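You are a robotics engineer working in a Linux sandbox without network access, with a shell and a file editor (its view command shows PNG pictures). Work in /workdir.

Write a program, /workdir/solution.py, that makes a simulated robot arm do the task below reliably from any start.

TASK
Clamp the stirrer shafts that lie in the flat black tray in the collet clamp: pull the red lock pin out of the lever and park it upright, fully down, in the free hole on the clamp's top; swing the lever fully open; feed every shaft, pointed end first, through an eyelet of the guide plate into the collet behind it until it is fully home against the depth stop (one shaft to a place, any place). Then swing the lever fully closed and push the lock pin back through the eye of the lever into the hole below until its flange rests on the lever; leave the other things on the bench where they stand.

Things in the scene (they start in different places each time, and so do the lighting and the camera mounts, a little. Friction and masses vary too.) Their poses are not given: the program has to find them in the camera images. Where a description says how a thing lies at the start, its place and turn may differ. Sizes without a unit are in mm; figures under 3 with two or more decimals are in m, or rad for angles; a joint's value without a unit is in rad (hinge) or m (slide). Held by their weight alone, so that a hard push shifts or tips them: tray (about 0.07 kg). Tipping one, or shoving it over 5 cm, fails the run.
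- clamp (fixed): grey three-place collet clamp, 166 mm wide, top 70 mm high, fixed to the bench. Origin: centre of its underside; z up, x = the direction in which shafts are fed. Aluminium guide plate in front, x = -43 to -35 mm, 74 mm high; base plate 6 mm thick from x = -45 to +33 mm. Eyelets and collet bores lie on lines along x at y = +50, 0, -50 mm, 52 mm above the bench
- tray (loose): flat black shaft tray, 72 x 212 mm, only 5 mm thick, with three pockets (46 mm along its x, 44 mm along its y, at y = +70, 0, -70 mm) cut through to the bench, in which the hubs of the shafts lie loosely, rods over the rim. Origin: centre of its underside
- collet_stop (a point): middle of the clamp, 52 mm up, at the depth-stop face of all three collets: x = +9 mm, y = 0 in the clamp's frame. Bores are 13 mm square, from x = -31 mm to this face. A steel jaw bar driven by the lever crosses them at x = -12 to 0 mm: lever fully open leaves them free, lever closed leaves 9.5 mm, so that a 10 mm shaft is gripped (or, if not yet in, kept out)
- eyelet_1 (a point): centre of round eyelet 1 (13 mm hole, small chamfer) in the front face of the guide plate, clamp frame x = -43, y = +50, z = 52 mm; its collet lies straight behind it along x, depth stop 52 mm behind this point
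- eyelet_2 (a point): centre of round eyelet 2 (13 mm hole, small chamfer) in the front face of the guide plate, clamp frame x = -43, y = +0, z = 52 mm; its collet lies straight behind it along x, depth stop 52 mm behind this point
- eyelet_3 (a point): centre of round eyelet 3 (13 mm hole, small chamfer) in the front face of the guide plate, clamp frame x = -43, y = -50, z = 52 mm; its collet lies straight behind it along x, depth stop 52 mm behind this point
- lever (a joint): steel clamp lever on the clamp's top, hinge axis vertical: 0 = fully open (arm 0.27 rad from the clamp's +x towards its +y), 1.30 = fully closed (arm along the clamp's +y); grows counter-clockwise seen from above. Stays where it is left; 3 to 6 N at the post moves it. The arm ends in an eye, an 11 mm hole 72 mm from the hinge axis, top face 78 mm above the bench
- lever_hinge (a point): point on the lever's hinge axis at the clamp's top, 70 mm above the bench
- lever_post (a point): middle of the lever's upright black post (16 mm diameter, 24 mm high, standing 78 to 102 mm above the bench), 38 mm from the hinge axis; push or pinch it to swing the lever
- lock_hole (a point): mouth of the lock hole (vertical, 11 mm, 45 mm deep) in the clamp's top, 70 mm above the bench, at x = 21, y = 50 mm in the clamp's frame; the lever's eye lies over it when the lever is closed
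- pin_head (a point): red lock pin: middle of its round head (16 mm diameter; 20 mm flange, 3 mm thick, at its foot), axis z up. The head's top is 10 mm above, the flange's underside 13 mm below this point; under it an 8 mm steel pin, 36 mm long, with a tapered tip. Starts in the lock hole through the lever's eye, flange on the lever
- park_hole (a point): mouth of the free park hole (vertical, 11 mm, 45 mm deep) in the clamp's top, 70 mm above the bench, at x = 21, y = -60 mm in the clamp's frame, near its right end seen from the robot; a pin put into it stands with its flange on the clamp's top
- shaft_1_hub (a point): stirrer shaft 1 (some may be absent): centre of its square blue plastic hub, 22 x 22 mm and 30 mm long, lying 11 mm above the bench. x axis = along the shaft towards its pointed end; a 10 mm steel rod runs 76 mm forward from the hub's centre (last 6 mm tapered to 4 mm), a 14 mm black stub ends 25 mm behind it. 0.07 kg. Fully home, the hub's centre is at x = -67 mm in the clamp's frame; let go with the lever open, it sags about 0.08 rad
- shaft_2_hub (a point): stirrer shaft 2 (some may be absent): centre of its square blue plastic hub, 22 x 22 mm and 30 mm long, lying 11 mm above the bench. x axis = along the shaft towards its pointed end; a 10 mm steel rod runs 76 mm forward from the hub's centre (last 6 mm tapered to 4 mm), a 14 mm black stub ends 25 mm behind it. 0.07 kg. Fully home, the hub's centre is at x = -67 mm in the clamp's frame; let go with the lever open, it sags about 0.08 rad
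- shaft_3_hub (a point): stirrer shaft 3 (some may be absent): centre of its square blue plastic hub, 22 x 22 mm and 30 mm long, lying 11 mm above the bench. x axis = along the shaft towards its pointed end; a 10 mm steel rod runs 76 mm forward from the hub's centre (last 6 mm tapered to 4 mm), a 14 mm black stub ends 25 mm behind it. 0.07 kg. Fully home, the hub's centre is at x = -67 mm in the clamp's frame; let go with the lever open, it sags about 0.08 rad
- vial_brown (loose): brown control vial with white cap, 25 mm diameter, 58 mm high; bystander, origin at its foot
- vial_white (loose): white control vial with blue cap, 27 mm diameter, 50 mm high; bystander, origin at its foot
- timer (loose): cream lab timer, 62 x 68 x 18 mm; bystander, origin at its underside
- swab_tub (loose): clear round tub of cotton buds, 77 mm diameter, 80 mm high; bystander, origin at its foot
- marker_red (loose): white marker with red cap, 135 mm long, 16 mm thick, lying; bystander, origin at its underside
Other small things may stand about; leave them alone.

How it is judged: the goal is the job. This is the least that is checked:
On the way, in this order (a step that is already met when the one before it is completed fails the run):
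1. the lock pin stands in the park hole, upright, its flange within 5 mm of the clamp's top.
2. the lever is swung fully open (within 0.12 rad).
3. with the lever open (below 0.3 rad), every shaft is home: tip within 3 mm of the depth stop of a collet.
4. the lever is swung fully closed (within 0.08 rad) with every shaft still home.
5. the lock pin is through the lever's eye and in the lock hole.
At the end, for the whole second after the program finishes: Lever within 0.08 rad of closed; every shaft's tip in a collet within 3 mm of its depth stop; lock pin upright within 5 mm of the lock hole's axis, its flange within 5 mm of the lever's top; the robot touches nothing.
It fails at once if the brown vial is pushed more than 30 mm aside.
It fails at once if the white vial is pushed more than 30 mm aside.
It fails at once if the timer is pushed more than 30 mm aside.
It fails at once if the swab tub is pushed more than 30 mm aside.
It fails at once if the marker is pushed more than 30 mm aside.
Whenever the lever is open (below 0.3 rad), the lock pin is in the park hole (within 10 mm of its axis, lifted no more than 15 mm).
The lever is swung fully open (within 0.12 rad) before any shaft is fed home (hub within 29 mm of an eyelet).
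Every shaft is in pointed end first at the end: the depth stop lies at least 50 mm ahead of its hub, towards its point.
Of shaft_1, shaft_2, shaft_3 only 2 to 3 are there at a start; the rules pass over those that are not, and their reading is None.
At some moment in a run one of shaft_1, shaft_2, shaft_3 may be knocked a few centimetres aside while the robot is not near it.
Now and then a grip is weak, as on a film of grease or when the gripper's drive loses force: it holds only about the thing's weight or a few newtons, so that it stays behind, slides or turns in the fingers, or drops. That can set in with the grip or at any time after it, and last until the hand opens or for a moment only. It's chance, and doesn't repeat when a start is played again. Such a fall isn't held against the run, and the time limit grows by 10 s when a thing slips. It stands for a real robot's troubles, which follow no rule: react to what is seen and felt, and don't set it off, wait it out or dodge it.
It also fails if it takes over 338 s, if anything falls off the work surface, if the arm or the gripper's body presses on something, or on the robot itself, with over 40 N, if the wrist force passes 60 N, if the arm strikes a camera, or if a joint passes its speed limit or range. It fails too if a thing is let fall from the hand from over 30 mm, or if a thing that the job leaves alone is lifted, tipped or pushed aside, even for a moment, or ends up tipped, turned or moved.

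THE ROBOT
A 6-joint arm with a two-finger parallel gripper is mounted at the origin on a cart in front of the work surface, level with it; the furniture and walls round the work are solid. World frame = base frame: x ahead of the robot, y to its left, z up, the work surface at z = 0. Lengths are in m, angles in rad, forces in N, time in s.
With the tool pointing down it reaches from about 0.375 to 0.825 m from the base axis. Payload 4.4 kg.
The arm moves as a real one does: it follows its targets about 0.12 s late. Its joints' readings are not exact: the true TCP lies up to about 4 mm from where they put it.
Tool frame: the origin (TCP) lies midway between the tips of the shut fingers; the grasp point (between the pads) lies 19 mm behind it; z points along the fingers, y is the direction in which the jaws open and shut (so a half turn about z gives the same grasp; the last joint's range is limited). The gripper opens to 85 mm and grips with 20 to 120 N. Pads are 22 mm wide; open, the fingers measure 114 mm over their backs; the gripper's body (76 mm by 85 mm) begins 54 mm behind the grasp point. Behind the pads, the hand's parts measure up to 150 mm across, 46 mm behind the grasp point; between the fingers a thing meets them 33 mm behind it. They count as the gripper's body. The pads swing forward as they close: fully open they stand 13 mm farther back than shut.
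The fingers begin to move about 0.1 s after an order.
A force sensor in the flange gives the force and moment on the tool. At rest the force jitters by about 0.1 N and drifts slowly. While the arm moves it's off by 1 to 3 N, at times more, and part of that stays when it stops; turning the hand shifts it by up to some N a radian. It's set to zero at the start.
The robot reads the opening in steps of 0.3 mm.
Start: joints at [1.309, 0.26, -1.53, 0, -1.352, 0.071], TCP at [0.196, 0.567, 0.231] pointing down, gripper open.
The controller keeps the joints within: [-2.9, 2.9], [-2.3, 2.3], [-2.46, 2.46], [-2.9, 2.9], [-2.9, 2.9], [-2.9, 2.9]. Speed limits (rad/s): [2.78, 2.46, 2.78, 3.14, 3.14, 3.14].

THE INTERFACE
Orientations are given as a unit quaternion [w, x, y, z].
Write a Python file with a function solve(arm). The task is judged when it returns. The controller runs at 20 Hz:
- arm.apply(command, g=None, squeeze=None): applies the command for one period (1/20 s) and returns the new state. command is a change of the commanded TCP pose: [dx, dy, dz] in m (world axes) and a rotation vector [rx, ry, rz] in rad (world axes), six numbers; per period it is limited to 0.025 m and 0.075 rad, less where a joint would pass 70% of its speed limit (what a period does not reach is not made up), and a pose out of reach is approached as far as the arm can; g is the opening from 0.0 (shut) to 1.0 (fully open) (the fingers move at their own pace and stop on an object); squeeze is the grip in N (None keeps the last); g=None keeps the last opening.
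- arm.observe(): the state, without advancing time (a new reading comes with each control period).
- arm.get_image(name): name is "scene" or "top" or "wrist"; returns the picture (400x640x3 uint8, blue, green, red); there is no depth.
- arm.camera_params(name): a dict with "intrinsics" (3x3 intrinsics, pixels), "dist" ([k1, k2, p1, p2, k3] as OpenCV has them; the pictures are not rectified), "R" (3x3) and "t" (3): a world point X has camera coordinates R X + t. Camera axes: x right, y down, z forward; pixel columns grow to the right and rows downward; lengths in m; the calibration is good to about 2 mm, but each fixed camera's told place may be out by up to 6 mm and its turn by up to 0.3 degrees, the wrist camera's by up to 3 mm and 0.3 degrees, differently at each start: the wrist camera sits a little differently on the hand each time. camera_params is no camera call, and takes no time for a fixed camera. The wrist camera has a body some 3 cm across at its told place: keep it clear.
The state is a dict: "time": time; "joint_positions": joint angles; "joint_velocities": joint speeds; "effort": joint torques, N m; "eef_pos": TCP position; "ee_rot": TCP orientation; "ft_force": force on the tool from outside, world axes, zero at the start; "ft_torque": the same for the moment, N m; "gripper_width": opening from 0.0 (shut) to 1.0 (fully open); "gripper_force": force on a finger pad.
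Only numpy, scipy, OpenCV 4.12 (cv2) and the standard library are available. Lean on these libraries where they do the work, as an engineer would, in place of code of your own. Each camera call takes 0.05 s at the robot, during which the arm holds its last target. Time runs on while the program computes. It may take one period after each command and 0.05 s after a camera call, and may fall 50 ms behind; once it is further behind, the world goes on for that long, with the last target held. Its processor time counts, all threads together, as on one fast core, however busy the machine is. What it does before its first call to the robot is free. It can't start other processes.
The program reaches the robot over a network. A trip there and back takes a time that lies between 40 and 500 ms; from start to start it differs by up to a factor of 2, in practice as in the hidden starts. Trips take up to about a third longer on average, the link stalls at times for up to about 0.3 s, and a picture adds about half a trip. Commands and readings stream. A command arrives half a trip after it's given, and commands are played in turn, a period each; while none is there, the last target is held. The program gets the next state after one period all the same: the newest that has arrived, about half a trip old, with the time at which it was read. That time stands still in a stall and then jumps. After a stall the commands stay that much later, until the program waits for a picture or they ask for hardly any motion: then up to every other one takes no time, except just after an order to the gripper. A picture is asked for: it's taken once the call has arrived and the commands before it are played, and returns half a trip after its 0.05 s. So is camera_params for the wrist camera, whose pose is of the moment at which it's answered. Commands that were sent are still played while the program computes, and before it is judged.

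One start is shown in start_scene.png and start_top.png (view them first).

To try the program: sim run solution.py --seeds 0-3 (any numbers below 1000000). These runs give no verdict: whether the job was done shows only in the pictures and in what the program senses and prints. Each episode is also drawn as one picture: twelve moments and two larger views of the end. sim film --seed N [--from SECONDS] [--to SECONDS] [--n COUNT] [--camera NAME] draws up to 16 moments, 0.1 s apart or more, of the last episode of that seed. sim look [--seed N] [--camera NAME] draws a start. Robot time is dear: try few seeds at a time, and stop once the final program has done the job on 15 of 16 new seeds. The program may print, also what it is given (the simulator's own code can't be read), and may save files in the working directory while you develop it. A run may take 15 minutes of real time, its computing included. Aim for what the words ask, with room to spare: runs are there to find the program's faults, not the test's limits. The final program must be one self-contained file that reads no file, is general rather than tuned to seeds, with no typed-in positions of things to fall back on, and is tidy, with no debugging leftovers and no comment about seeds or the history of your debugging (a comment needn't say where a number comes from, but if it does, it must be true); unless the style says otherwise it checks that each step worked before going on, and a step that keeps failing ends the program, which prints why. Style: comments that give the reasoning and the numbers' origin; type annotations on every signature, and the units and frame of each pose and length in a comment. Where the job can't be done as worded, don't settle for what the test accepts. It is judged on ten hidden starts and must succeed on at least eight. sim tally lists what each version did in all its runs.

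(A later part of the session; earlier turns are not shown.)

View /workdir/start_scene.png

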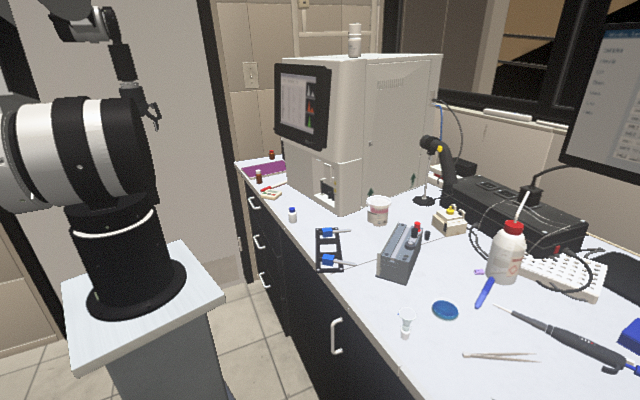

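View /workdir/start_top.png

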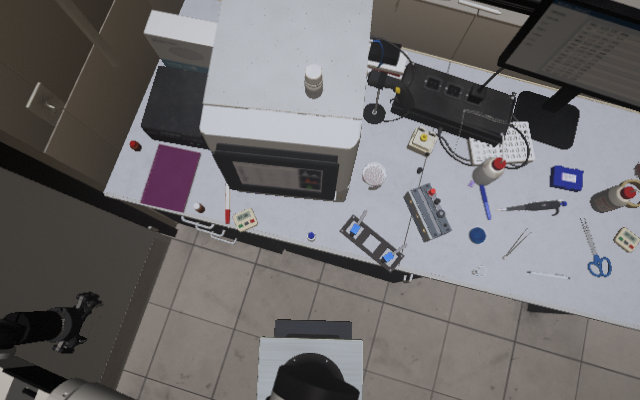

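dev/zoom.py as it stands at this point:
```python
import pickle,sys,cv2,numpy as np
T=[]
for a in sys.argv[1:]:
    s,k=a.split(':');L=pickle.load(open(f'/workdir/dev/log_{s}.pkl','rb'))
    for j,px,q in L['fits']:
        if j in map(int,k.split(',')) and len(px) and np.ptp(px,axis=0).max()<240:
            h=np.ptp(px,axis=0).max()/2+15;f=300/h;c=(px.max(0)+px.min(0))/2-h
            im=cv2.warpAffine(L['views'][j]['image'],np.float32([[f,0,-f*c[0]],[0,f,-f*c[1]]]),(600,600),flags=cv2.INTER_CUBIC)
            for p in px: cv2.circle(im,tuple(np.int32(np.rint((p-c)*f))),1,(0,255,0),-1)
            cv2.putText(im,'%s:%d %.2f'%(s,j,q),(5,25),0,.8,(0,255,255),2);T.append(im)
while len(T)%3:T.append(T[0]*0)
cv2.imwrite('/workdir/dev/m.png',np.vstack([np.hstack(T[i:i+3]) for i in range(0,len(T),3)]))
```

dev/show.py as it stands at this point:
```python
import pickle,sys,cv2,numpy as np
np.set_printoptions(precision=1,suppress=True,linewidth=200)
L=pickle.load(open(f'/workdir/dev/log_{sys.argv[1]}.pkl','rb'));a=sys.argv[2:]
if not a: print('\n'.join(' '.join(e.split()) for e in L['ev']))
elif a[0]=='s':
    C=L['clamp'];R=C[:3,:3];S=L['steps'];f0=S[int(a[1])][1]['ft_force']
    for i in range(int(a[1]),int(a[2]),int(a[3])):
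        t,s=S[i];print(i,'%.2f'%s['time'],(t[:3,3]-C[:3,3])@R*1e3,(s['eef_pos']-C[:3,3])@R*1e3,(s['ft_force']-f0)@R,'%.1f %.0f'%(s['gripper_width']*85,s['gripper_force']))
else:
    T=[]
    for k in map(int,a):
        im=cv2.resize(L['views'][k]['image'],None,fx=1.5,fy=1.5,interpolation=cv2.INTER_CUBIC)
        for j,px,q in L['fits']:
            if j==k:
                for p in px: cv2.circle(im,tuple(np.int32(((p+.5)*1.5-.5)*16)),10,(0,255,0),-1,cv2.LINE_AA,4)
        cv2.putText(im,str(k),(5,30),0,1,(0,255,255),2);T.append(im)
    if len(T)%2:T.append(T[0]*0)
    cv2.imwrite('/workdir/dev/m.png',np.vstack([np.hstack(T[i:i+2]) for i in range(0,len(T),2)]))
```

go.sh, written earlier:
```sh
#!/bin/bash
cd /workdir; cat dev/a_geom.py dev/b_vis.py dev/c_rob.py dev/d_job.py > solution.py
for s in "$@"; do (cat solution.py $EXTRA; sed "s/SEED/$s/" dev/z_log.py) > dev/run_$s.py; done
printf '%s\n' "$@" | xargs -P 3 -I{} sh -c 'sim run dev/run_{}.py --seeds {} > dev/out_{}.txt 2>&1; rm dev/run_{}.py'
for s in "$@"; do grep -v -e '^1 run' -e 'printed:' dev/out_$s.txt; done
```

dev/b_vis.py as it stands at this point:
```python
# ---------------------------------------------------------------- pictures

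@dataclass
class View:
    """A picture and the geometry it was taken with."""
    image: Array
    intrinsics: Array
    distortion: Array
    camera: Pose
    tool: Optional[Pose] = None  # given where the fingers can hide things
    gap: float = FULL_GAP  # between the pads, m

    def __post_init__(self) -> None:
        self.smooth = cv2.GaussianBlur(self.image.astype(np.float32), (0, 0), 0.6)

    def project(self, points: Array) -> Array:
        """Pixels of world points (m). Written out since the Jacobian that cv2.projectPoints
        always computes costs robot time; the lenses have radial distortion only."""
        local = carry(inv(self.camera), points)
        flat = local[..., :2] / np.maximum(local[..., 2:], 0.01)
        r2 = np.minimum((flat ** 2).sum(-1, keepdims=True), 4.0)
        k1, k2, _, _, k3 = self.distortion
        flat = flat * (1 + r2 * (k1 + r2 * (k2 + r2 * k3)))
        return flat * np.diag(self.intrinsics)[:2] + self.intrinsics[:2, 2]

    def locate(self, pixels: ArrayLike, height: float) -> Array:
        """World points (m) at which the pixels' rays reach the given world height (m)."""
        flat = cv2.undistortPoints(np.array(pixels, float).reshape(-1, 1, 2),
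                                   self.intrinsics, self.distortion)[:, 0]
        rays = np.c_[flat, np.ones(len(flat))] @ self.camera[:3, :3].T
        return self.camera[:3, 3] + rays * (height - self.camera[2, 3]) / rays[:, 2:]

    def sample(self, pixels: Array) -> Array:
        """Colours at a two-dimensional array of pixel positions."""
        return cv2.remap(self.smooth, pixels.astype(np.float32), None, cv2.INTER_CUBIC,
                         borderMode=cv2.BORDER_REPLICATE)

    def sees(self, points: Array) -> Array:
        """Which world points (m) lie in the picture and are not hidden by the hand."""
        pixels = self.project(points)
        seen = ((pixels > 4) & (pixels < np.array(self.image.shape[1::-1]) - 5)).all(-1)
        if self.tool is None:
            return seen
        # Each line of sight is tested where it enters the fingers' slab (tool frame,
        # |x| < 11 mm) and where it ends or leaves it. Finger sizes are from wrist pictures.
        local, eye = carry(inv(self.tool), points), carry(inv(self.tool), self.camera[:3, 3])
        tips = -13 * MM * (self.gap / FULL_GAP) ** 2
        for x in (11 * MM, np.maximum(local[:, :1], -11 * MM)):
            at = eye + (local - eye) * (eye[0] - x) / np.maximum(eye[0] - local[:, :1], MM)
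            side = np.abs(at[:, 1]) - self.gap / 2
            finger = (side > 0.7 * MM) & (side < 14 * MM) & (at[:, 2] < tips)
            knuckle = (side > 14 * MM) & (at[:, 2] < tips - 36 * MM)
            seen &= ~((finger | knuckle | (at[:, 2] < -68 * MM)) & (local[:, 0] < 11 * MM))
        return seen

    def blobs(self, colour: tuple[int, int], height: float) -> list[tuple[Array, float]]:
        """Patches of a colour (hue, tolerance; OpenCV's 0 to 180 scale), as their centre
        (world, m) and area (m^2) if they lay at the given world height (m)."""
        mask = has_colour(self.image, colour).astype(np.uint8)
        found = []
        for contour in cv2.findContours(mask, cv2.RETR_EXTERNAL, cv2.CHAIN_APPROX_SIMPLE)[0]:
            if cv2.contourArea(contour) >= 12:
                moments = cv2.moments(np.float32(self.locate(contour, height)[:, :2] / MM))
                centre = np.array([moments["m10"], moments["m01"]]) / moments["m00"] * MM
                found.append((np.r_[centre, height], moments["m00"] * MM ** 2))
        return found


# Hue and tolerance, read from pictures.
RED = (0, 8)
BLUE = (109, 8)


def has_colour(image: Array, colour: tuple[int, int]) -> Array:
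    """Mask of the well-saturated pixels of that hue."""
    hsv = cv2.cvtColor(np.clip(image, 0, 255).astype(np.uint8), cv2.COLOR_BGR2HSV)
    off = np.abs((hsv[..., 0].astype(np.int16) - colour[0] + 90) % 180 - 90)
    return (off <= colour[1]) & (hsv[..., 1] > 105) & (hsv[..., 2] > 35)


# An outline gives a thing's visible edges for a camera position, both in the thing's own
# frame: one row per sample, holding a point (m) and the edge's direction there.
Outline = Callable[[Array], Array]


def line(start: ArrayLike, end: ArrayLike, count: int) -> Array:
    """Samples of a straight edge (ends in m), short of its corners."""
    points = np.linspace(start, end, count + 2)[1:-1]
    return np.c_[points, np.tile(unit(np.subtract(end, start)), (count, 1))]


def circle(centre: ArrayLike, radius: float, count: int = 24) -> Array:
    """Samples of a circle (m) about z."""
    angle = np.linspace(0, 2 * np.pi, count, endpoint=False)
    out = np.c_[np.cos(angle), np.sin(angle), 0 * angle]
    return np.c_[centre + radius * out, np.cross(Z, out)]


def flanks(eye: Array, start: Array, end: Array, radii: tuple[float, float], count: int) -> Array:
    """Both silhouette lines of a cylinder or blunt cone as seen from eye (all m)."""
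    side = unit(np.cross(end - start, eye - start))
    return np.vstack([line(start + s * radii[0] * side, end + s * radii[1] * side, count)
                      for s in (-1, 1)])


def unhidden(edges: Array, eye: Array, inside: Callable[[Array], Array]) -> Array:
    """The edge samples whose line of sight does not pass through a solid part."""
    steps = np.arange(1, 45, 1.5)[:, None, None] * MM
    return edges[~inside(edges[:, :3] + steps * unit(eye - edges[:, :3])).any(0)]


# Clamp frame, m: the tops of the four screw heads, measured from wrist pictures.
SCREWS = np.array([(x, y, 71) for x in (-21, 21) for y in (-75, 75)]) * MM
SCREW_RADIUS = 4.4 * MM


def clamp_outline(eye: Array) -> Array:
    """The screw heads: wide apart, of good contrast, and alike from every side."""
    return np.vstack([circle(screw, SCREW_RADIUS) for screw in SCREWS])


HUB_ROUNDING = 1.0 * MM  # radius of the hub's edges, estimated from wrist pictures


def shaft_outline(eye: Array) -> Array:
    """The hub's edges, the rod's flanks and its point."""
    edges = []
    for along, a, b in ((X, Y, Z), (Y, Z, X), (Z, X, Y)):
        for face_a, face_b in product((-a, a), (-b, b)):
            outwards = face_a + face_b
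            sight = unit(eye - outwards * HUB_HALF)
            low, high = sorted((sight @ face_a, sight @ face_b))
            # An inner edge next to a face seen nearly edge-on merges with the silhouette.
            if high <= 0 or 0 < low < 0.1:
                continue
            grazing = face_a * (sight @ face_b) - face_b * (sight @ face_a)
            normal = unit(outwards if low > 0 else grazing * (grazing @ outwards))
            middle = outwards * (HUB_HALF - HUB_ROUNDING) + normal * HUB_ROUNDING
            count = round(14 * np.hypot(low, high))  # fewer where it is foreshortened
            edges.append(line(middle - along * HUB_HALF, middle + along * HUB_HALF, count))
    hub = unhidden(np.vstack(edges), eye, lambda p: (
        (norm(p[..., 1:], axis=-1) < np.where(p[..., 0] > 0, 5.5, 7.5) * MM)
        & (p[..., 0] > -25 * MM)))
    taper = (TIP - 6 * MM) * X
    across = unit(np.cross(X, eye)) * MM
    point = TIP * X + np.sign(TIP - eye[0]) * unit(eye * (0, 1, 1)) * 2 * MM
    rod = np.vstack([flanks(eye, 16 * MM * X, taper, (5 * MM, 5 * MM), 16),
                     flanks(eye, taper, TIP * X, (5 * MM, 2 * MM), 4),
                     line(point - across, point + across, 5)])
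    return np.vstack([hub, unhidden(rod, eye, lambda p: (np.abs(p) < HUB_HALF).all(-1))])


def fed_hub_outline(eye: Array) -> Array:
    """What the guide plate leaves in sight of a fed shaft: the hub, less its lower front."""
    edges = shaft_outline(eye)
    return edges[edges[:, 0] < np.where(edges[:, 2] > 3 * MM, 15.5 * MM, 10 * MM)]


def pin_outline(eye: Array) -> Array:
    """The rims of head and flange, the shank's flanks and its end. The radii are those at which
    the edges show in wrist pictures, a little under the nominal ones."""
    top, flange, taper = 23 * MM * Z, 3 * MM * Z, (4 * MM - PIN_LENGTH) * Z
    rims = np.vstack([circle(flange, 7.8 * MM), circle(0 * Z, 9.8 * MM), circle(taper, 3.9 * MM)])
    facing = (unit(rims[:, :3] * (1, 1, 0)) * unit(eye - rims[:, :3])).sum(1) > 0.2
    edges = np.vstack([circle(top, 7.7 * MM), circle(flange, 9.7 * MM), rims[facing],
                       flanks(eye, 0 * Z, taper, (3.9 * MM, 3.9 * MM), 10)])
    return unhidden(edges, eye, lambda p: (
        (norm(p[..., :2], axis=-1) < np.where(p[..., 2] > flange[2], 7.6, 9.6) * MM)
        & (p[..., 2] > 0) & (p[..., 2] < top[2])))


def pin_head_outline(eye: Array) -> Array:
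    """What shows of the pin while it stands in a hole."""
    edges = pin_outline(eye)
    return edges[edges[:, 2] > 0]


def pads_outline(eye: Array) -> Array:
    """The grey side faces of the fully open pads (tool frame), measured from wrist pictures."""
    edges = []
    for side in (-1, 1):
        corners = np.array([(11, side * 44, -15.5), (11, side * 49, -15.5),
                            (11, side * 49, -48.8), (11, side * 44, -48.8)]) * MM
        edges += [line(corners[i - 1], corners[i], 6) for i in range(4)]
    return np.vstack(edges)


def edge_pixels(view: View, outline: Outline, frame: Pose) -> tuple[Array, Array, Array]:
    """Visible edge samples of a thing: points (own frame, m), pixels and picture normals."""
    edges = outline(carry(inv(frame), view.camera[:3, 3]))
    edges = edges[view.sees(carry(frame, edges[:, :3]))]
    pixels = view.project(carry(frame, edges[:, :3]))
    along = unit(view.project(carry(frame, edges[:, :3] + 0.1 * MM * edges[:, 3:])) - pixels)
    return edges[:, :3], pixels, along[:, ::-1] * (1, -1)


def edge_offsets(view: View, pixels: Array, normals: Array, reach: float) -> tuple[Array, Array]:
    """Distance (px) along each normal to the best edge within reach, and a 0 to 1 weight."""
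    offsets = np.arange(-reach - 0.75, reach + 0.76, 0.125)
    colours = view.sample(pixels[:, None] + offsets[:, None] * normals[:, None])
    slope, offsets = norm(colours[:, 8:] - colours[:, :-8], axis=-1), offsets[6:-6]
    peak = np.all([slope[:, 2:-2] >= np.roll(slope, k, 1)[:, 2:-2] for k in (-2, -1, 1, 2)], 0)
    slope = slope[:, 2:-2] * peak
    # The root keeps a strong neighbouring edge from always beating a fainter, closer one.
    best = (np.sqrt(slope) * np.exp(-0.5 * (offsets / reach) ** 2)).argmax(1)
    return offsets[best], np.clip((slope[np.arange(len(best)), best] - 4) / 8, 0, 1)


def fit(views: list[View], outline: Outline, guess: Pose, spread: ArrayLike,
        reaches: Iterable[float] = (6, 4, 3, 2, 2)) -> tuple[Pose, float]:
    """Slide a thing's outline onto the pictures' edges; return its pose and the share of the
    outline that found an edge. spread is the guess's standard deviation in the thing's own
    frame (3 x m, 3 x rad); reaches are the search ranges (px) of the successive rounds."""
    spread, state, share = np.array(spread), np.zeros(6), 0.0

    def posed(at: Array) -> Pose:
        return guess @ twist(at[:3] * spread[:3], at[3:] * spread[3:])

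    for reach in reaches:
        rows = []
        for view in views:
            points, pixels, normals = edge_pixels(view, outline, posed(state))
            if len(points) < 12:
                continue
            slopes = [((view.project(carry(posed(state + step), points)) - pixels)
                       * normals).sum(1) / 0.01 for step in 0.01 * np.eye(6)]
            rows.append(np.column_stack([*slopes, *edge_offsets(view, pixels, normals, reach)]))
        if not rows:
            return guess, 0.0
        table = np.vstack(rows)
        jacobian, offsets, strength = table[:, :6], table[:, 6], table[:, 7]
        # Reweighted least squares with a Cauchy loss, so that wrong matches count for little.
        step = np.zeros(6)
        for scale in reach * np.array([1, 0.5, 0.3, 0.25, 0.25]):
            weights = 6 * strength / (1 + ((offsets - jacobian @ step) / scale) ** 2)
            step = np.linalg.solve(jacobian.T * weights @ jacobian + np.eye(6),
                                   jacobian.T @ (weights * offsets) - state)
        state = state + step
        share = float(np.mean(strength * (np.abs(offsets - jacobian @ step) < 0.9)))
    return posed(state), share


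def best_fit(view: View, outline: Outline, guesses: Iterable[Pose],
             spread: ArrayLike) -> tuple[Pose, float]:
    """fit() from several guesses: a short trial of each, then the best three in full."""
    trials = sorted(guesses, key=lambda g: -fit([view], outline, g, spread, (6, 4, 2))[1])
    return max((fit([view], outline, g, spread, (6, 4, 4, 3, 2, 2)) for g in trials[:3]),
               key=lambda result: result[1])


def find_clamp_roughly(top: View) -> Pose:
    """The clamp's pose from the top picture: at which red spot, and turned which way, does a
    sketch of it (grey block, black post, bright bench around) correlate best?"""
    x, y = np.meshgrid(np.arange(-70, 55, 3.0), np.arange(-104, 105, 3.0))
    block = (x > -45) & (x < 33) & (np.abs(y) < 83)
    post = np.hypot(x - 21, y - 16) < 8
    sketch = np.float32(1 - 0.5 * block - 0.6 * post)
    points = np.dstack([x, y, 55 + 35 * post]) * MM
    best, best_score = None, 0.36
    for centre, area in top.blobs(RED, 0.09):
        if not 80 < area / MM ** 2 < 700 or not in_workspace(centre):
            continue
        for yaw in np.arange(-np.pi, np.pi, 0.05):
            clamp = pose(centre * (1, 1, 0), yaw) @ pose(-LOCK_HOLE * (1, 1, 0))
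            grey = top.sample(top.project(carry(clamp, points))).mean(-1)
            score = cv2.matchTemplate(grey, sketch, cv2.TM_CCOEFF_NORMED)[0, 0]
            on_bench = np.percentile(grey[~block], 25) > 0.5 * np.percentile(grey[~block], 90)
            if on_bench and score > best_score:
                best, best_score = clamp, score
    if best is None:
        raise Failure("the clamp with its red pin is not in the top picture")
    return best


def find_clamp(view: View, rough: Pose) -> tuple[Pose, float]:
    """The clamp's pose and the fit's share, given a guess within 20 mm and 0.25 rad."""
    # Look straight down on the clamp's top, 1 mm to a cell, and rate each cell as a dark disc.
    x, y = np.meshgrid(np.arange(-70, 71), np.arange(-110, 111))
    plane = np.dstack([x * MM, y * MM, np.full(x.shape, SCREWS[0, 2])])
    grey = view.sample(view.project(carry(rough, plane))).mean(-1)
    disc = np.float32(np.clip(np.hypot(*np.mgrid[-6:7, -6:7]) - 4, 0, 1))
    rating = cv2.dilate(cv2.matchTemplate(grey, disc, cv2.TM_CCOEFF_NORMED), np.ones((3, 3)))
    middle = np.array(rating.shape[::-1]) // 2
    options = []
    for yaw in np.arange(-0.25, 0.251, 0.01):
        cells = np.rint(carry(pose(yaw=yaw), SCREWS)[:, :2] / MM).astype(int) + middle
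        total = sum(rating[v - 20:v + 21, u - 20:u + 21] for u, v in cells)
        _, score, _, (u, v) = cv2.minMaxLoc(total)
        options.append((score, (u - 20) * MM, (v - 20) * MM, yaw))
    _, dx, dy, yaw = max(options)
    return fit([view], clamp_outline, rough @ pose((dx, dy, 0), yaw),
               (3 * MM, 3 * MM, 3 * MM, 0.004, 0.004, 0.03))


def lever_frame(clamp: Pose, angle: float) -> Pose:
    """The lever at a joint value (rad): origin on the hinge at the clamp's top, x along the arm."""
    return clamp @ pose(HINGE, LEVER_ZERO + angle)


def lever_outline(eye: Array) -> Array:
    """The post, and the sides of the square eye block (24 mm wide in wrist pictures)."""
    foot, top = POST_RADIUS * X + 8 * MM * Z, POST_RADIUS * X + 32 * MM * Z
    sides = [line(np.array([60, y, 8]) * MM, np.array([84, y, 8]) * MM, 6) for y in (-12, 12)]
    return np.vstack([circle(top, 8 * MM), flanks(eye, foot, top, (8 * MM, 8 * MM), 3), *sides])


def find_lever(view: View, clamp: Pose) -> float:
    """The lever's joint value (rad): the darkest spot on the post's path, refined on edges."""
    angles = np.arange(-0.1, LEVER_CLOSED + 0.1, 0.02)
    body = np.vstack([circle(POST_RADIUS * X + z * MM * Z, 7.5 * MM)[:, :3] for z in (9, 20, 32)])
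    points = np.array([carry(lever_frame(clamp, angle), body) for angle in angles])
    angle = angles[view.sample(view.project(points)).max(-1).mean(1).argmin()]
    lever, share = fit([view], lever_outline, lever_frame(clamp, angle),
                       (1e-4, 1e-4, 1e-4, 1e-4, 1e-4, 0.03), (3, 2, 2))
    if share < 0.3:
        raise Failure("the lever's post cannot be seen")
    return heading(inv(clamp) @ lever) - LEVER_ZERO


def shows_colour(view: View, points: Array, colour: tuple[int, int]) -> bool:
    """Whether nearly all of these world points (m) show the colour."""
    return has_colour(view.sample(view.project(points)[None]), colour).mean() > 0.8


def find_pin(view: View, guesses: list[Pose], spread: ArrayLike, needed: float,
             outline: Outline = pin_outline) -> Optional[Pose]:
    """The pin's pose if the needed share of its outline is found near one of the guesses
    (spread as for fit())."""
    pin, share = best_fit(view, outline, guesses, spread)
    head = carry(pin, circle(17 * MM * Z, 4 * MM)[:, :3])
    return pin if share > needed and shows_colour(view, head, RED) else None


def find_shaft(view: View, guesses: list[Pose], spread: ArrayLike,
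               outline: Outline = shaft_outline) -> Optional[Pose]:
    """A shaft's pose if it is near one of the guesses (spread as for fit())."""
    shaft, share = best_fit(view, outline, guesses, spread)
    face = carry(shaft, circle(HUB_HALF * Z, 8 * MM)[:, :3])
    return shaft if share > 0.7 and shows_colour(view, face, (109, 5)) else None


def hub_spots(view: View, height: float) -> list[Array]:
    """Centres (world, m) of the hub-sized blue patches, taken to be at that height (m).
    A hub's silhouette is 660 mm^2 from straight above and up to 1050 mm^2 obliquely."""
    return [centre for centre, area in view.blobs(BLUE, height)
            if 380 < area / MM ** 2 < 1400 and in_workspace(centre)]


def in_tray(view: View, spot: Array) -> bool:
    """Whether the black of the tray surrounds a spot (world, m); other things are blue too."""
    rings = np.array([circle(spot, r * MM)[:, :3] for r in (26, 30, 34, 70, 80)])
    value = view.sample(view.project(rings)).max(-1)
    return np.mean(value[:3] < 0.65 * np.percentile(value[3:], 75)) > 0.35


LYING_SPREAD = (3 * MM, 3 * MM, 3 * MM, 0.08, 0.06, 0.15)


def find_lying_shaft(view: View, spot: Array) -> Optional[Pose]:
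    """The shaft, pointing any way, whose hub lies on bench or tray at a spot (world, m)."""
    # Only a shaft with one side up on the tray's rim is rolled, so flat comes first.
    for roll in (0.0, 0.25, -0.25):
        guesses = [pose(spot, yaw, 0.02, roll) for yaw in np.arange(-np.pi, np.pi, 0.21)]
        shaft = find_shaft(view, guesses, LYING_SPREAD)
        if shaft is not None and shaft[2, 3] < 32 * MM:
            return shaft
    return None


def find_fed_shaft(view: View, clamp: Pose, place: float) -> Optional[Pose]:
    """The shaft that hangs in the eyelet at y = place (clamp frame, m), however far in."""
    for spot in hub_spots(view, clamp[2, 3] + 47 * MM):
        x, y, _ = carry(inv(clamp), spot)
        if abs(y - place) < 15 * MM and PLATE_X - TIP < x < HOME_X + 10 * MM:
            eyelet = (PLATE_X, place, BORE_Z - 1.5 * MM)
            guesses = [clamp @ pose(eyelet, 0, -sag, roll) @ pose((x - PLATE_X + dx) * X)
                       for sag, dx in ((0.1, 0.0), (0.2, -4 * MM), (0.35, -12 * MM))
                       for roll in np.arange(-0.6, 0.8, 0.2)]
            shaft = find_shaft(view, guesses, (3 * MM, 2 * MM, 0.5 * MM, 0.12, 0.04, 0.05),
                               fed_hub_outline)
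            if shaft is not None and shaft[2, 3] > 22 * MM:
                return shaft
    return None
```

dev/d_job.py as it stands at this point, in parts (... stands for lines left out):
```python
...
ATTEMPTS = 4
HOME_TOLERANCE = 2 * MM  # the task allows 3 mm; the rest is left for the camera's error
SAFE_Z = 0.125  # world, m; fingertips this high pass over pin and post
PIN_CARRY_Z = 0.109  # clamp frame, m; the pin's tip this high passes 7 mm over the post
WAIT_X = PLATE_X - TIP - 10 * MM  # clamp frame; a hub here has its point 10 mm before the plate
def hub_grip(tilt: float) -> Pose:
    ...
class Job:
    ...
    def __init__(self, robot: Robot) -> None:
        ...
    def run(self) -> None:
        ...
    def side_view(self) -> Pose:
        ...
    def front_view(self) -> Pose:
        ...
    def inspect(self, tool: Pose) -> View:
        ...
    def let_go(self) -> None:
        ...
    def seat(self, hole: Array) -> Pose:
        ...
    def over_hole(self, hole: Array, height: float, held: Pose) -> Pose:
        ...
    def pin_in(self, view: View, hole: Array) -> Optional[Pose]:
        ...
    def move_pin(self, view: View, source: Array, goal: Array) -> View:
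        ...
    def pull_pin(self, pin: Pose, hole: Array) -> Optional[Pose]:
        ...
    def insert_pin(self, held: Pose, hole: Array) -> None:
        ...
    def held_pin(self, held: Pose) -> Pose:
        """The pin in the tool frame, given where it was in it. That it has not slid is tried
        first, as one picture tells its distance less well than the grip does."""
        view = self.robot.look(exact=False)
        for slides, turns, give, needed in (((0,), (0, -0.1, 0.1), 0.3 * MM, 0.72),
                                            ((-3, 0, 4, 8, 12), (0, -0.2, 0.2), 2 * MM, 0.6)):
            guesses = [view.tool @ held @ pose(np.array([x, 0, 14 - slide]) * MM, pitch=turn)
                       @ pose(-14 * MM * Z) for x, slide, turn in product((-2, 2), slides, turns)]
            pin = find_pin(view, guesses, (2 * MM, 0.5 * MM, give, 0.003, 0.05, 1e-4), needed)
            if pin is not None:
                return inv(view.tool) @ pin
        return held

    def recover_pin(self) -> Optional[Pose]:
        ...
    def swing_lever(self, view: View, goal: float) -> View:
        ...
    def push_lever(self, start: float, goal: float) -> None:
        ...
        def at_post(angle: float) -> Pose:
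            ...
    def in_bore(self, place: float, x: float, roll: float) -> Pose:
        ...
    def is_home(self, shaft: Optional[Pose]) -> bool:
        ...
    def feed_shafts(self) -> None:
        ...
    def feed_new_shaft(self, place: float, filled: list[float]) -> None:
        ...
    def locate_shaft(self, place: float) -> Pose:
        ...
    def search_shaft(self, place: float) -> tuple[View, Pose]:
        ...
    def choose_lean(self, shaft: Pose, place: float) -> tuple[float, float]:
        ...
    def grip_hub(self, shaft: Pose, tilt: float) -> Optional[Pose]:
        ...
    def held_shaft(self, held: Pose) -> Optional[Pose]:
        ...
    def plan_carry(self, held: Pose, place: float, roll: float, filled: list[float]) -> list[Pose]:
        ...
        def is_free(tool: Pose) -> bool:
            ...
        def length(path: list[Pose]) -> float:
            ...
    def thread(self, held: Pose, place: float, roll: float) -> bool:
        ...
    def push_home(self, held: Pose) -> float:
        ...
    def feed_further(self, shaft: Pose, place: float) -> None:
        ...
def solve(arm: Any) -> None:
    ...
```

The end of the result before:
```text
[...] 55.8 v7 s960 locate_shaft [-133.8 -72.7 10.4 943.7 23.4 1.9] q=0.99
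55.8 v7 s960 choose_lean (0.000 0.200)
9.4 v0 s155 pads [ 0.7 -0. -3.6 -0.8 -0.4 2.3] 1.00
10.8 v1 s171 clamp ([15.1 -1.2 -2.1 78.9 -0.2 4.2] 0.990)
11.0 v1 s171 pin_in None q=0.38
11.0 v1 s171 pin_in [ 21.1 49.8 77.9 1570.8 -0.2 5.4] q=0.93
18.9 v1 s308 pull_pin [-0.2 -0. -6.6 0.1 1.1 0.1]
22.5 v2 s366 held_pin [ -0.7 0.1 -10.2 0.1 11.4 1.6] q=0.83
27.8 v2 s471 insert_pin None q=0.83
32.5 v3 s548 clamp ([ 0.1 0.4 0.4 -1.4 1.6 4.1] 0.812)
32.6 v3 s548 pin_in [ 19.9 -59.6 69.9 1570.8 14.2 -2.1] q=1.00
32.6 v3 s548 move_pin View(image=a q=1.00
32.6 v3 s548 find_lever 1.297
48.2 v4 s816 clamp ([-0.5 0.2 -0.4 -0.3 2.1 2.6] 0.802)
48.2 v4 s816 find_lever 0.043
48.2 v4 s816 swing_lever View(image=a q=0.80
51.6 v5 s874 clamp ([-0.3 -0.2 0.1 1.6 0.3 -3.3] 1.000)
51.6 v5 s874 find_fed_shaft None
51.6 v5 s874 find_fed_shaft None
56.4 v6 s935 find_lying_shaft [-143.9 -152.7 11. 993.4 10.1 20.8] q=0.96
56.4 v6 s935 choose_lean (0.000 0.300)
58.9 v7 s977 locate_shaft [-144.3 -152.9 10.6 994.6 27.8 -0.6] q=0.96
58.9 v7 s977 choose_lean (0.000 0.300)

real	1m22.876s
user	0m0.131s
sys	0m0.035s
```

```bash
cd /workdir; python3 dev/zoom.py 25:2 28:2 32:2; python3 dev/show.py 25 s 232 310 4;python3 dev/show.py 25 s 385 475 6; cat > dev/chk.py <<'E'
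import dis,builtins,types,sys
src=open('/workdir/solution.py').read();c=compile(src,'s','exec');g={};exec(c,g)
def w(c):
    for i in dis.get_instructions(c):
        if i.opname=='LOAD_GLOBAL' and i.argval not in g and not hasattr(builtins,i.argval): print('undefined',i.argval);sys.exit(1)
    for k in c.co_consts:
        if isinstance(k,types.CodeType): w(k)
w(c)
E
sed -i 's/> solution.py$/> solution.py; python3 dev\/chk.py || exit/' dev/go.sh; sed -i 's/^TIP = /HUB_WIDTH = 22 * MM\nTIP = /' dev/a_geom.py
```

View /workdir/dev/m.png

```text
232 13.82 [21.7 49.8 83.4] [21.6 49.9 86.3] [0. 0. 0.] 31.1 0
236 14.01 [21.7 49.8 83.4] [21.6 49.8 84.2] [-0.1  0.2 -0.2] 31.1 0
240 14.26 [21.7 49.8 83.4] [21.2 50.2 84. ] [-0.4  0.5 -0.3] 31.1 0
244 14.47 [21.7 49.8 83.4] [20.8 50.6 84. ] [-0.2 -0.1 -0.1] 25.2 0
248 15.18 [21.7 49.8 85. ] [20.8 50.6 84. ] [-0.4  0.   3.4] 14.1 26
252 15.38 [21.7 49.8 85.5] [20.8 50.6 84. ] [-0.4 -0.1  3.4] 14.1 26
256 15.56 [21.7 49.8 86. ] [20.8 50.6 84. ] [-0.5 -0.1  3.3] 14.1 26
260 15.77 [21.7 49.8 86.6] [20.8 50.6 84. ] [-0.7 -0.1  3.1] 14.1 26
264 15.98 [21.7 49.8 87.1] [20.3 50.1 84. ] [0.6 0.4 2.6] 14.1 26
268 16.17 [21.7 49.8 87.6] [20.  49.7 84.1] [ 1.3  1.2 -1.3] 14.1 26
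272 16.38 [21.7 49.8 88. ] [19.9 49.7 86.2] [ 0.3  0.5 -0.9] 14.1 26
276 16.56 [21.7 49.8 92.2] [20.3 49.4 87.4] [ 0.1  0.3 -1. ] 14.1 26
280 16.74 [ 21.7  49.9 101.7] [20.2 49.3 87.4] [ 1.1  1.4 -0.6] 14.1 26
284 16.97 [ 21.7  50.  107.7] [20.1 49.3 92.2] [ 1.   1.8 -1.5] 14.1 26
288 17.43 [ 21.7  50.  108.4] [ 21.5  51.  110. ] [-0.1  0.5 -0.4] 14.1 26
292 17.62 [ 21.7  50.2 113.6] [ 21.4  50.9 110. ] [-0.1  0.4 -0.7] 14.1 26
296 17.84 [ 21.7  50.7 125.9] [ 21.1  50.3 110. ] [ 0.2  0.7 -0.6] 14.1 26
300 18.03 [ 21.7  51.2 140.1] [ 20.8  49.1 112.9] [ 0.3  1.4 -0.8] 14.1 26
304 18.22 [ 21.7  51.5 149.2] [ 21.5  49.9 125.8] [-0.1  1.1 -1.3] 14.1 26
308 18.42 [ 21.7  51.6 151.1] [ 22.7  51.5 143.4] [ 0.7  0.1 -1. ] 14.1 26
385 22.90 [ 21.9 -57.7 119.1] [ 22.6 -57.7 122.3] [0. 0. 0.] 14.1 26
391 23.20 [ 21.8 -57.6 116.5] [ 22.  -58.4 119.7] [ 0.2 -0.3 -0.6] 14.1 26
397 23.50 [ 21.7 -57.5 113.9] [ 22.7 -57.8 118.3] [-0.1 -0.   0.4] 14.1 26
403 23.79 [ 21.6 -57.4 111.3] [ 22.1 -58.3 114.9] [-0.2 -0.5 -0.3] 14.1 26
409 24.09 [ 21.6 -57.4 108.8] [ 21.5 -57.4 112.8] [ 0.2 -0.2 -0.1] 14.1 26
415 24.37 [ 21.7 -57.5 106.2] [ 21.4 -57.3 110.3] [-0.1 -0.4 -0. ] 14.1 26
421 24.68 [ 21.8 -57.7 102.8] [ 21.5 -57.3 107.7] [ 0.4 -0.6 -0.5] 14.1 26
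427 25.00 [ 21.9 -57.8  97.6] [ 21.6 -57.3 104.8] [ 0.  -1.2 -0. ] 14.1 26
433 25.26 [ 22.  -58.   92.5] [ 21.5 -57.4 100.3] [ 0.4 -0.6  0.1] 14.1 26
439 25.60 [ 22.1 -58.1  87.3] [ 21.5 -57.4  94.5] [ 1.  -1.5 -0.2] 14.1 26
445 25.90 [ 22.2 -58.2  83.3] [ 21.3 -57.3  89.3] [ 1.1 -3.1  0.3] 14.1 26
451 26.19 [ 22.2 -58.3  82.5] [ 21.2 -57.4  84.4] [ 1.9 -4.   0.7] 14.1 26
457 26.45 [ 22.2 -58.4  81.6] [ 21.4 -57.6  83.2] [ 0.6 -2.4 -0. ] 14.1 26
463 26.78 [ 22.3 -58.5  81. ] [ 22.  -57.8  83. ] [ 0.  -0.5  0. ] 14.1 26
469 27.14 [ 22.3 -58.5  81. ] [ 21.8 -58.3  81.2] [-0.1  0.1 -0.1] 14.1 26
```

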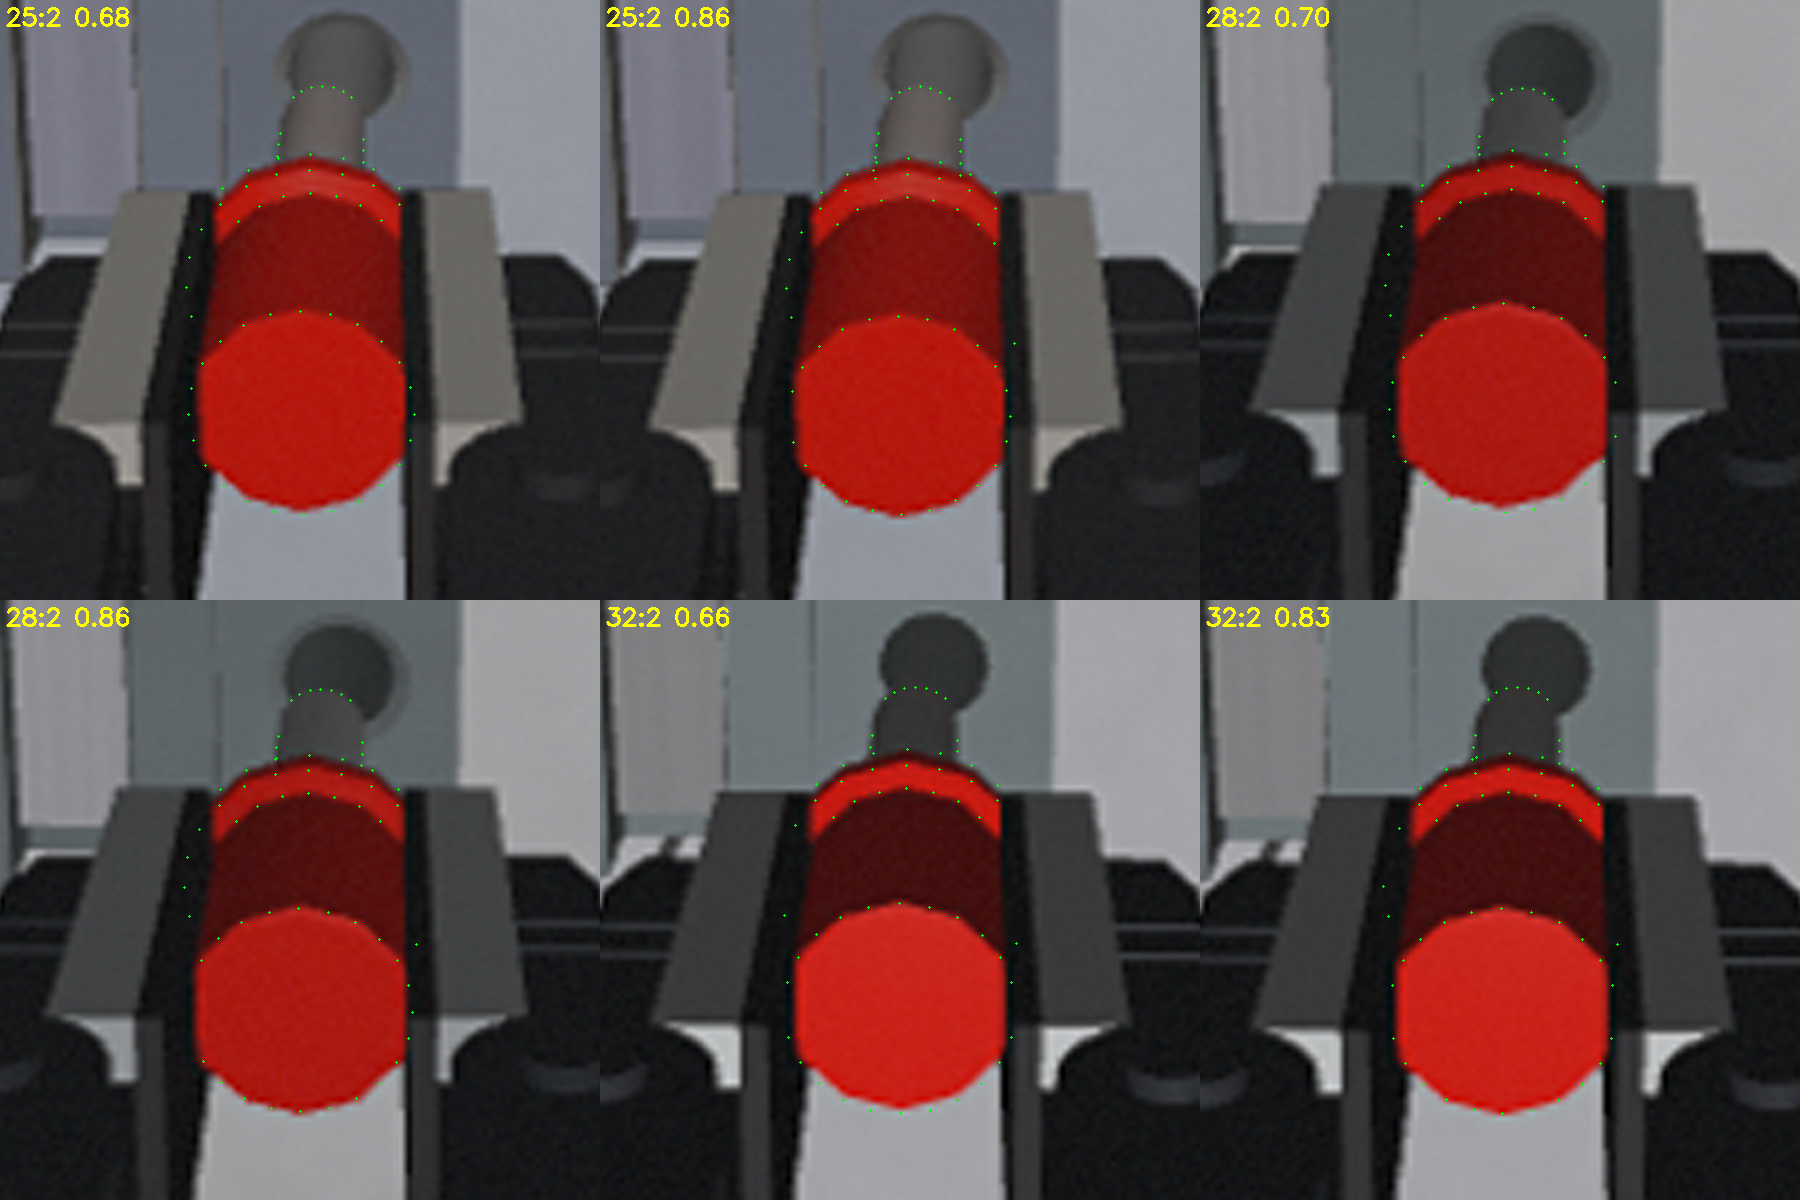

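```bash
cd /workdir; python3 - <<'E'
exec(open('dev/ed.py').read())
sub('b_vis.py','def pin_head_outline','''def held_pin_outline(eye: Array) -> Array:
    """What shows of the gripped pin, whose sides sink into the pads."""
    edges = pin_outline(eye)
    return edges[np.abs(edges[:, 1]) < 5.6 * MM]


def pin_head_outline''','outline: Outline = pin_outline','outline: Outline')
sub('d_job.py','''            pin = find_pin(view, guesses, (2 * MM, 0.5 * MM, give, 0.003, 0.05, 1e-4), needed)
''','''            spread = (2 * MM, 0.5 * MM, give, 0.003, 0.05, 1e-4)
            pin = find_pin(view, guesses, spread, needed, held_pin_outline)
''')
E
time dev/go.sh 25 28 32; for s in 25 28 32; do python3 dev/show.py $s | grep -v -e clamp -e View -e 'None$'; done
```

```text
seed 25: ran (111.88 s, 1.86 s of it while the program computed)
  peaks (forces smoothed over 0.04 s; joint_speed as a share of its limit): {'wrist_N': 20.17, 'joint_speed': 0.44}
    Gave up: there is no way past the analyser for the wrist.
    lag 0.29 3 shafts
seed 25 drawn, picture: /workdir/pics/film_16_25.png
seed 28: ran (179.87 s, 3.85 s of it while the program computed)
  peaks (forces smoothed over 0.04 s; joint_speed as a share of its limit): {'wrist_N': 23.31, 'joint_speed': 0.44}
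    Done: all shafts are home, the lever is closed and locked.
    lag 0.30 3 shafts
seed 28 drawn, picture: /workdir/pics/film_17_28.png
seed 32: ran (156.43 s, 2.79 s of it while the program computed)
  peaks (forces smoothed over 0.04 s; joint_speed as a share of its limit): {'wrist_N': 22.93, 'joint_speed': 0.4}
    Done: all shafts are home, the lever is closed and locked.
    lag 0.33 2 shafts
seed 32 drawn, picture: /workdir/pics/film_18_32.png
9.3 v0 s157 pads [-0.9 -1.6 -2.7 1.7 1.9 -2.1] 0.98
10.7 v1 s172 pin_in None q=0.33
10.7 v1 s172 pin_in [ 21.1 49.5 77.9 1570.8 6.6 2.6] q=0.95
18.4 v1 s309 pull_pin [-0.8 -0. -6.6 -0.5 1.7 -0.5]
21.8 v2 s367 held_pin [ 0.1 0. -6.9 -0.5 14.9 -0.7] q=0.75
27.3 v2 s477 insert_pin None q=0.75
32.0 v3 s556 pin_in [ 20.9 -59.5 69.9 1570.8 -0.8 -2.7] q=0.94
32.0 v3 s556 find_lever 1.297
46.3 v4 s823 find_lever 0.046
53.2 v6 s939 find_lying_shaft [-161.9 -124.5 9.5 919.2 12.3 16.9] q=1.00
53.2 v6 s939 choose_lean (0.000 0.400)
55.8 v7 s981 locate_shaft [-162. -125. 10.9 925.9 46. 8.7] q=1.00
55.8 v7 s981 choose_lean (0.000 0.400)
60.7 v7 s1067 grip_hub [ 1.2 0. 1.8 -0. 0.1 -0. ]
63.2 v7 s1117 plan_carry ([ -130.2 50.7 50.3 -0. -0.1 -2741.6])
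66.2 v8 s1168 held_shaft [ 0.6 -0. 1.5 -2.6 0.1 -1.1] q=1.00
74.1 v8 s1325 push_home -0.066
74.1 v8 s1325 thread True q=1.00
80.1 v9 s1426 find_fed_shaft [-66.1 50.4 48.1 -11.8 -85.5 306.6] q=1.00
83.7 v10 s1485 find_lying_shaft [-227.4 -77.4 10.1 1001.8 12.1 16.7] q=1.00
83.7 v10 s1485 choose_lean (0.000 0.200)
86.2 v11 s1527 locate_shaft [-227.6 -77.7 10.5 1003.8 26.8 6. ] q=1.00
86.2 v11 s1527 choose_lean (0.000 0.200)
91.1 v11 s1613 grip_hub [ 0.5 0. 1.6 -0. 0.5 -0. ]
93.6 v11 s1663 plan_carry ([ -165.5 -29.7 50.4 -0.1 -0.5 -2941.6] [ -129.5 0.3 50.4 -0.1 -0.5 -2941.6])
97.0 v12 s1721 held_shaft [-0. -0. 0.7 -2.5 0.5 -1.7] q=1.00
104.8 v12 s1877 push_home -0.066
104.8 v12 s1877 thread True q=1.00
110.2 v13 s1966 find_fed_shaft [-66. 50.4 48.2 -14.6 -87.8 306.8] q=1.00
110.4 v13 s1966 find_fed_shaft [-66.2 0. 48. 13.6 -81. 151.9] q=1.00
9.2 v0 s156 pads [ 1.6 -1. -1.2 -1.1 1.2 0.7] 1.00
11.1 v1 s171 pin_in None q=0.42
11.1 v1 s171 pin_in [ 21.1 49.7 77.9 1570.8 -0.8 7. ] q=0.93
18.8 v1 s307 pull_pin [-0.6 -0. -6.7 -0.7 1.1 0.2]
22.2 v2 s365 held_pin [ 0.2 -0. -6.9 -0.7 15.5 1. ] q=0.79
27.7 v2 s475 insert_pin None q=0.79
32.6 v3 s557 pin_in [ 21.2 -59.7 69.9 1570.8 3. 0.2] q=0.98
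32.6 v3 s557 find_lever 1.298
46.8 v4 s823 find_lever 0.023
50.3 v5 s879 find_fed_shaft None q=0.40
53.7 v6 s933 find_lying_shaft [-133.4 -72.7 10.5 941. 22.2 12.6] q=0.99
53.7 v6 s933 choose_lean (0.000 0.200)
56.1 v7 s974 locate_shaft [-133.6 -72.7 10.5 943.2 25.7 -1.6] q=0.99
56.1 v7 s974 choose_lean (0.000 0.200)
61.1 v7 s1061 grip_hub [ 0.9 0. 2.2 0. -0.9 -0. ]
63.5 v7 s1109 plan_carry ([ -129.9 50.4 49.8 0.2 0.9 -2941.6])
66.1 v8 s1151 held_shaft [ 0.1 -0. 1.8 -0. -0.9 -0.5] q=1.00
73.6 v8 s1301 push_home -0.067
73.6 v8 s1301 thread True q=1.00
79.1 v9 s1390 find_fed_shaft [-66.1 49.8 47.9 -9.4 -85. 162.2] q=1.00
82.3 v10 s1441 find_lying_shaft [-178.1 -8.5 10.6 529.7 36.2 15.1] q=1.00
82.3 v10 s1441 choose_lean (-0.080 0.100)
84.7 v11 s1481 locate_shaft [-178.5 -8.5 10.4 533.3 60. 6.9] q=1.00
84.7 v11 s1481 choose_lean (-0.080 0.100)
89.7 v11 s1568 grip_hub [ 0.9 0. 0.8 -0. 80.7 -0. ]
92.1 v11 s1617 plan_carry ([ -165.8 0.1 51.2 -8.1 -80.3 -3041.3] [ -129.8 0.1 51.2 -8.1 -80.3 -3041.3])
94.8 v12 s1659 held_shaft [ 0.5 -0. 0.3 -1.7 80.7 -0.7] q=0.90
102.6 v12 s1815 push_home -0.066
102.6 v12 s1815 thread True q=0.90
108.2 v13 s1898 find_fed_shaft [-66.2 49.9 47.9 -9.5 -81.8 161.8] q=1.00
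108.3 v13 s1898 find_fed_shaft [-66.3 0.3 47.7 -14.9 -82.4 83.5] q=1.00
112.5 v14 s1967 find_lying_shaft [-205.5 36.6 11.1 552.7 30.7 27.1] q=1.00
112.5 v14 s1967 choose_lean (-0.080 0.000)
114.8 v15 s2004 locate_shaft [-205.1 36. 12.2 565.9 51.9 -52.3] q=1.00
114.8 v15 s2004 choose_lean (-0.080 0.000)
119.7 v15 s2090 grip_hub [ 0.6 0. 0.7 -0. 80.7 -0. ]
122.2 v15 s2140 plan_carry ([ -190.6 -50. 51.2 -0. -80.7 -3141.6] [ -129.6 -50. 51.2 -0. -80.7 -3141.6])
125.8 v16 s2201 held_shaft [-0.1 0.1 -2.4 10.7 44.4 3.6] q=0.95
133.8 v16 s2361 push_home -0.066
133.8 v16 s2361 thread True q=0.95
139.1 v17 s2445 find_fed_shaft [-66.2 49.9 47.9 -10.1 -85. 164.1] q=1.00
139.2 v17 s2445 find_fed_shaft [-66.5 0.2 47.4 -7.1 -75.9 69.5] q=1.00
139.4 v17 s2445 find_fed_shaft [-66.6 -50.1 47.5 12.6 -73. 29.1] q=0.96
142.6 v18 s2501 find_lever 0.025
156.0 v19 s2749 find_lever 1.296
156.1 v19 s2749 find_fed_shaft [-66.5 49.7 48.9 9.3 2.8 97.5] q=1.00
156.3 v19 s2749 find_fed_shaft [-66.9 -0.6 48.1 8.4 8.2 91.1] q=0.95
156.5 v19 s2749 find_fed_shaft [-67.2 -51.5 48. 14.7 15.2 60.7] q=0.93
156.7 v19 s2749 pin_in None q=0.39
156.7 v19 s2749 pin_in [ 21.3 -59.7 69.9 1570.8 5.1 -0.7] q=1.00
164.4 v19 s2885 pull_pin [-0.3 -0. -6.6 -0.1 1.1 0.1]
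167.6 v20 s2940 held_pin [-1.1 -0.2 -6.9 -0.2 17.8 -2.9] q=0.89
173.1 v20 s3050 insert_pin None q=0.89
178.3 v21 s3137 pin_in [ 20.8 49.9 77.9 1570.8 7.6 -1.7] q=0.91
178.3 v21 s3137 run None q=0.91
9.3 v0 s155 pads [ 0.7 -0. -3.6 -0.6 -0.4 2.3] 1.00
10.9 v1 s171 pin_in None q=0.35
10.9 v1 s171 pin_in [ 21.1 49.7 77.9 1570.8 5.4 2.5] q=0.95
18.9 v1 s309 pull_pin [-0.2 -0. -6.7 0.1 1.2 0.1]
22.4 v2 s367 held_pin [-0.5 0.1 -9.9 0.1 11.3 1. ] q=0.88
27.8 v2 s473 insert_pin None q=0.88
32.7 v3 s551 pin_in [ 19.9 -59.7 69.9 1570.8 15.9 1.6] q=1.00
32.7 v3 s551 find_lever 1.292
47.0 v4 s814 find_lever 0.047
55.2 v6 s933 find_lying_shaft [-144.1 -152.8 10.4 991.8 4.3 20.9] q=0.96
55.2 v6 s933 choose_lean (0.000 0.300)
57.7 v7 s974 locate_shaft [-144.6 -153. 10. 995.4 30.4 2.7] q=0.96
57.7 v7 s974 choose_lean (0.000 0.300)
62.9 v7 s1063 grip_hub [ 0.9 0. 2.1 0. -0.5 -0. ]
65.2 v7 s1109 plan_carry ([ -129.9 0.6 50. 0.2 0.5 -2841.6])
68.1 v8 s1155 held_shaft [ 0.6 -0. 1.3 -4.1 -0.5 -0.7] q=1.00
76.0 v8 s1312 push_home -0.066
76.0 v8 s1312 thread True q=1.00
82.0 v9 s1401 find_fed_shaft [-66.1 0.6 48.4 -5. -87.3 237.8] q=1.00
86.7 v10 s1479 find_lying_shaft [-270.6 -88.9 9.5 867.9 7.1 15.7] q=0.98
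86.7 v10 s1479 choose_lean (0.000 0.200)
89.6 v11 s1519 locate_shaft [-271. -89.1 9.1 867.4 0.1 4.8] q=0.98
89.6 v11 s1519 choose_lean (0.000 0.200)
95.0 v11 s1608 grip_hub [ 0.1 0. 1.7 -0. 0.7 -0. ]
97.3 v11 s1654 plan_carry ([ -190.1 -79.7 50.4 -0.1 -0.7 -2941.6] [ -129.1 -49.7 50.4 -0.1 -0.7 -2941.6])
101.0 v12 s1716 held_shaft [-0.1 -0. 1.3 -4.1 0.7 -0.5] q=1.00
109.1 v12 s1877 push_home -0.066
109.1 v12 s1877 thread True q=1.00
114.8 v13 s1969 find_fed_shaft [-66.1 0.6 48.3 -7.8 -87.7 238.5] q=1.00
115.0 v13 s1969 find_fed_shaft [-66.5 -49.6 47.4 2. -78.7 149.5] q=0.98
118.5 v14 s2027 find_lever 0.024
132.3 v15 s2283 find_lever 1.300
132.5 v15 s2283 find_fed_shaft [-66.8 0.4 48.2 -10.6 7.8 192. ] q=0.98
132.6 v15 s2283 find_fed_shaft [-66.9 -50.4 48.1 0.1 7.7 116.4] q=0.97
132.9 v15 s2283 pin_in None q=0.31
132.9 v15 s2283 pin_in [ 19.8 -59.8 69.9 1570.8 14.1 -3.3] q=0.98
140.6 v15 s2418 pull_pin [-0.7 -0. -6.7 0.4 2.6 0.4]
143.9 v16 s2473 held_pin [-0.4 -0.6 -6.8 0.8 15.2 -7.2] q=0.85
149.5 v16 s2585 insert_pin None q=0.85
154.9 v17 s2674 pin_in [ 20.7 49.4 77.9 1570.8 9.5 -4.9] q=0.93
154.9 v17 s2674 run None q=0.93

real	5m7.002s
user	0m1.246s
sys	0m0.173s
```

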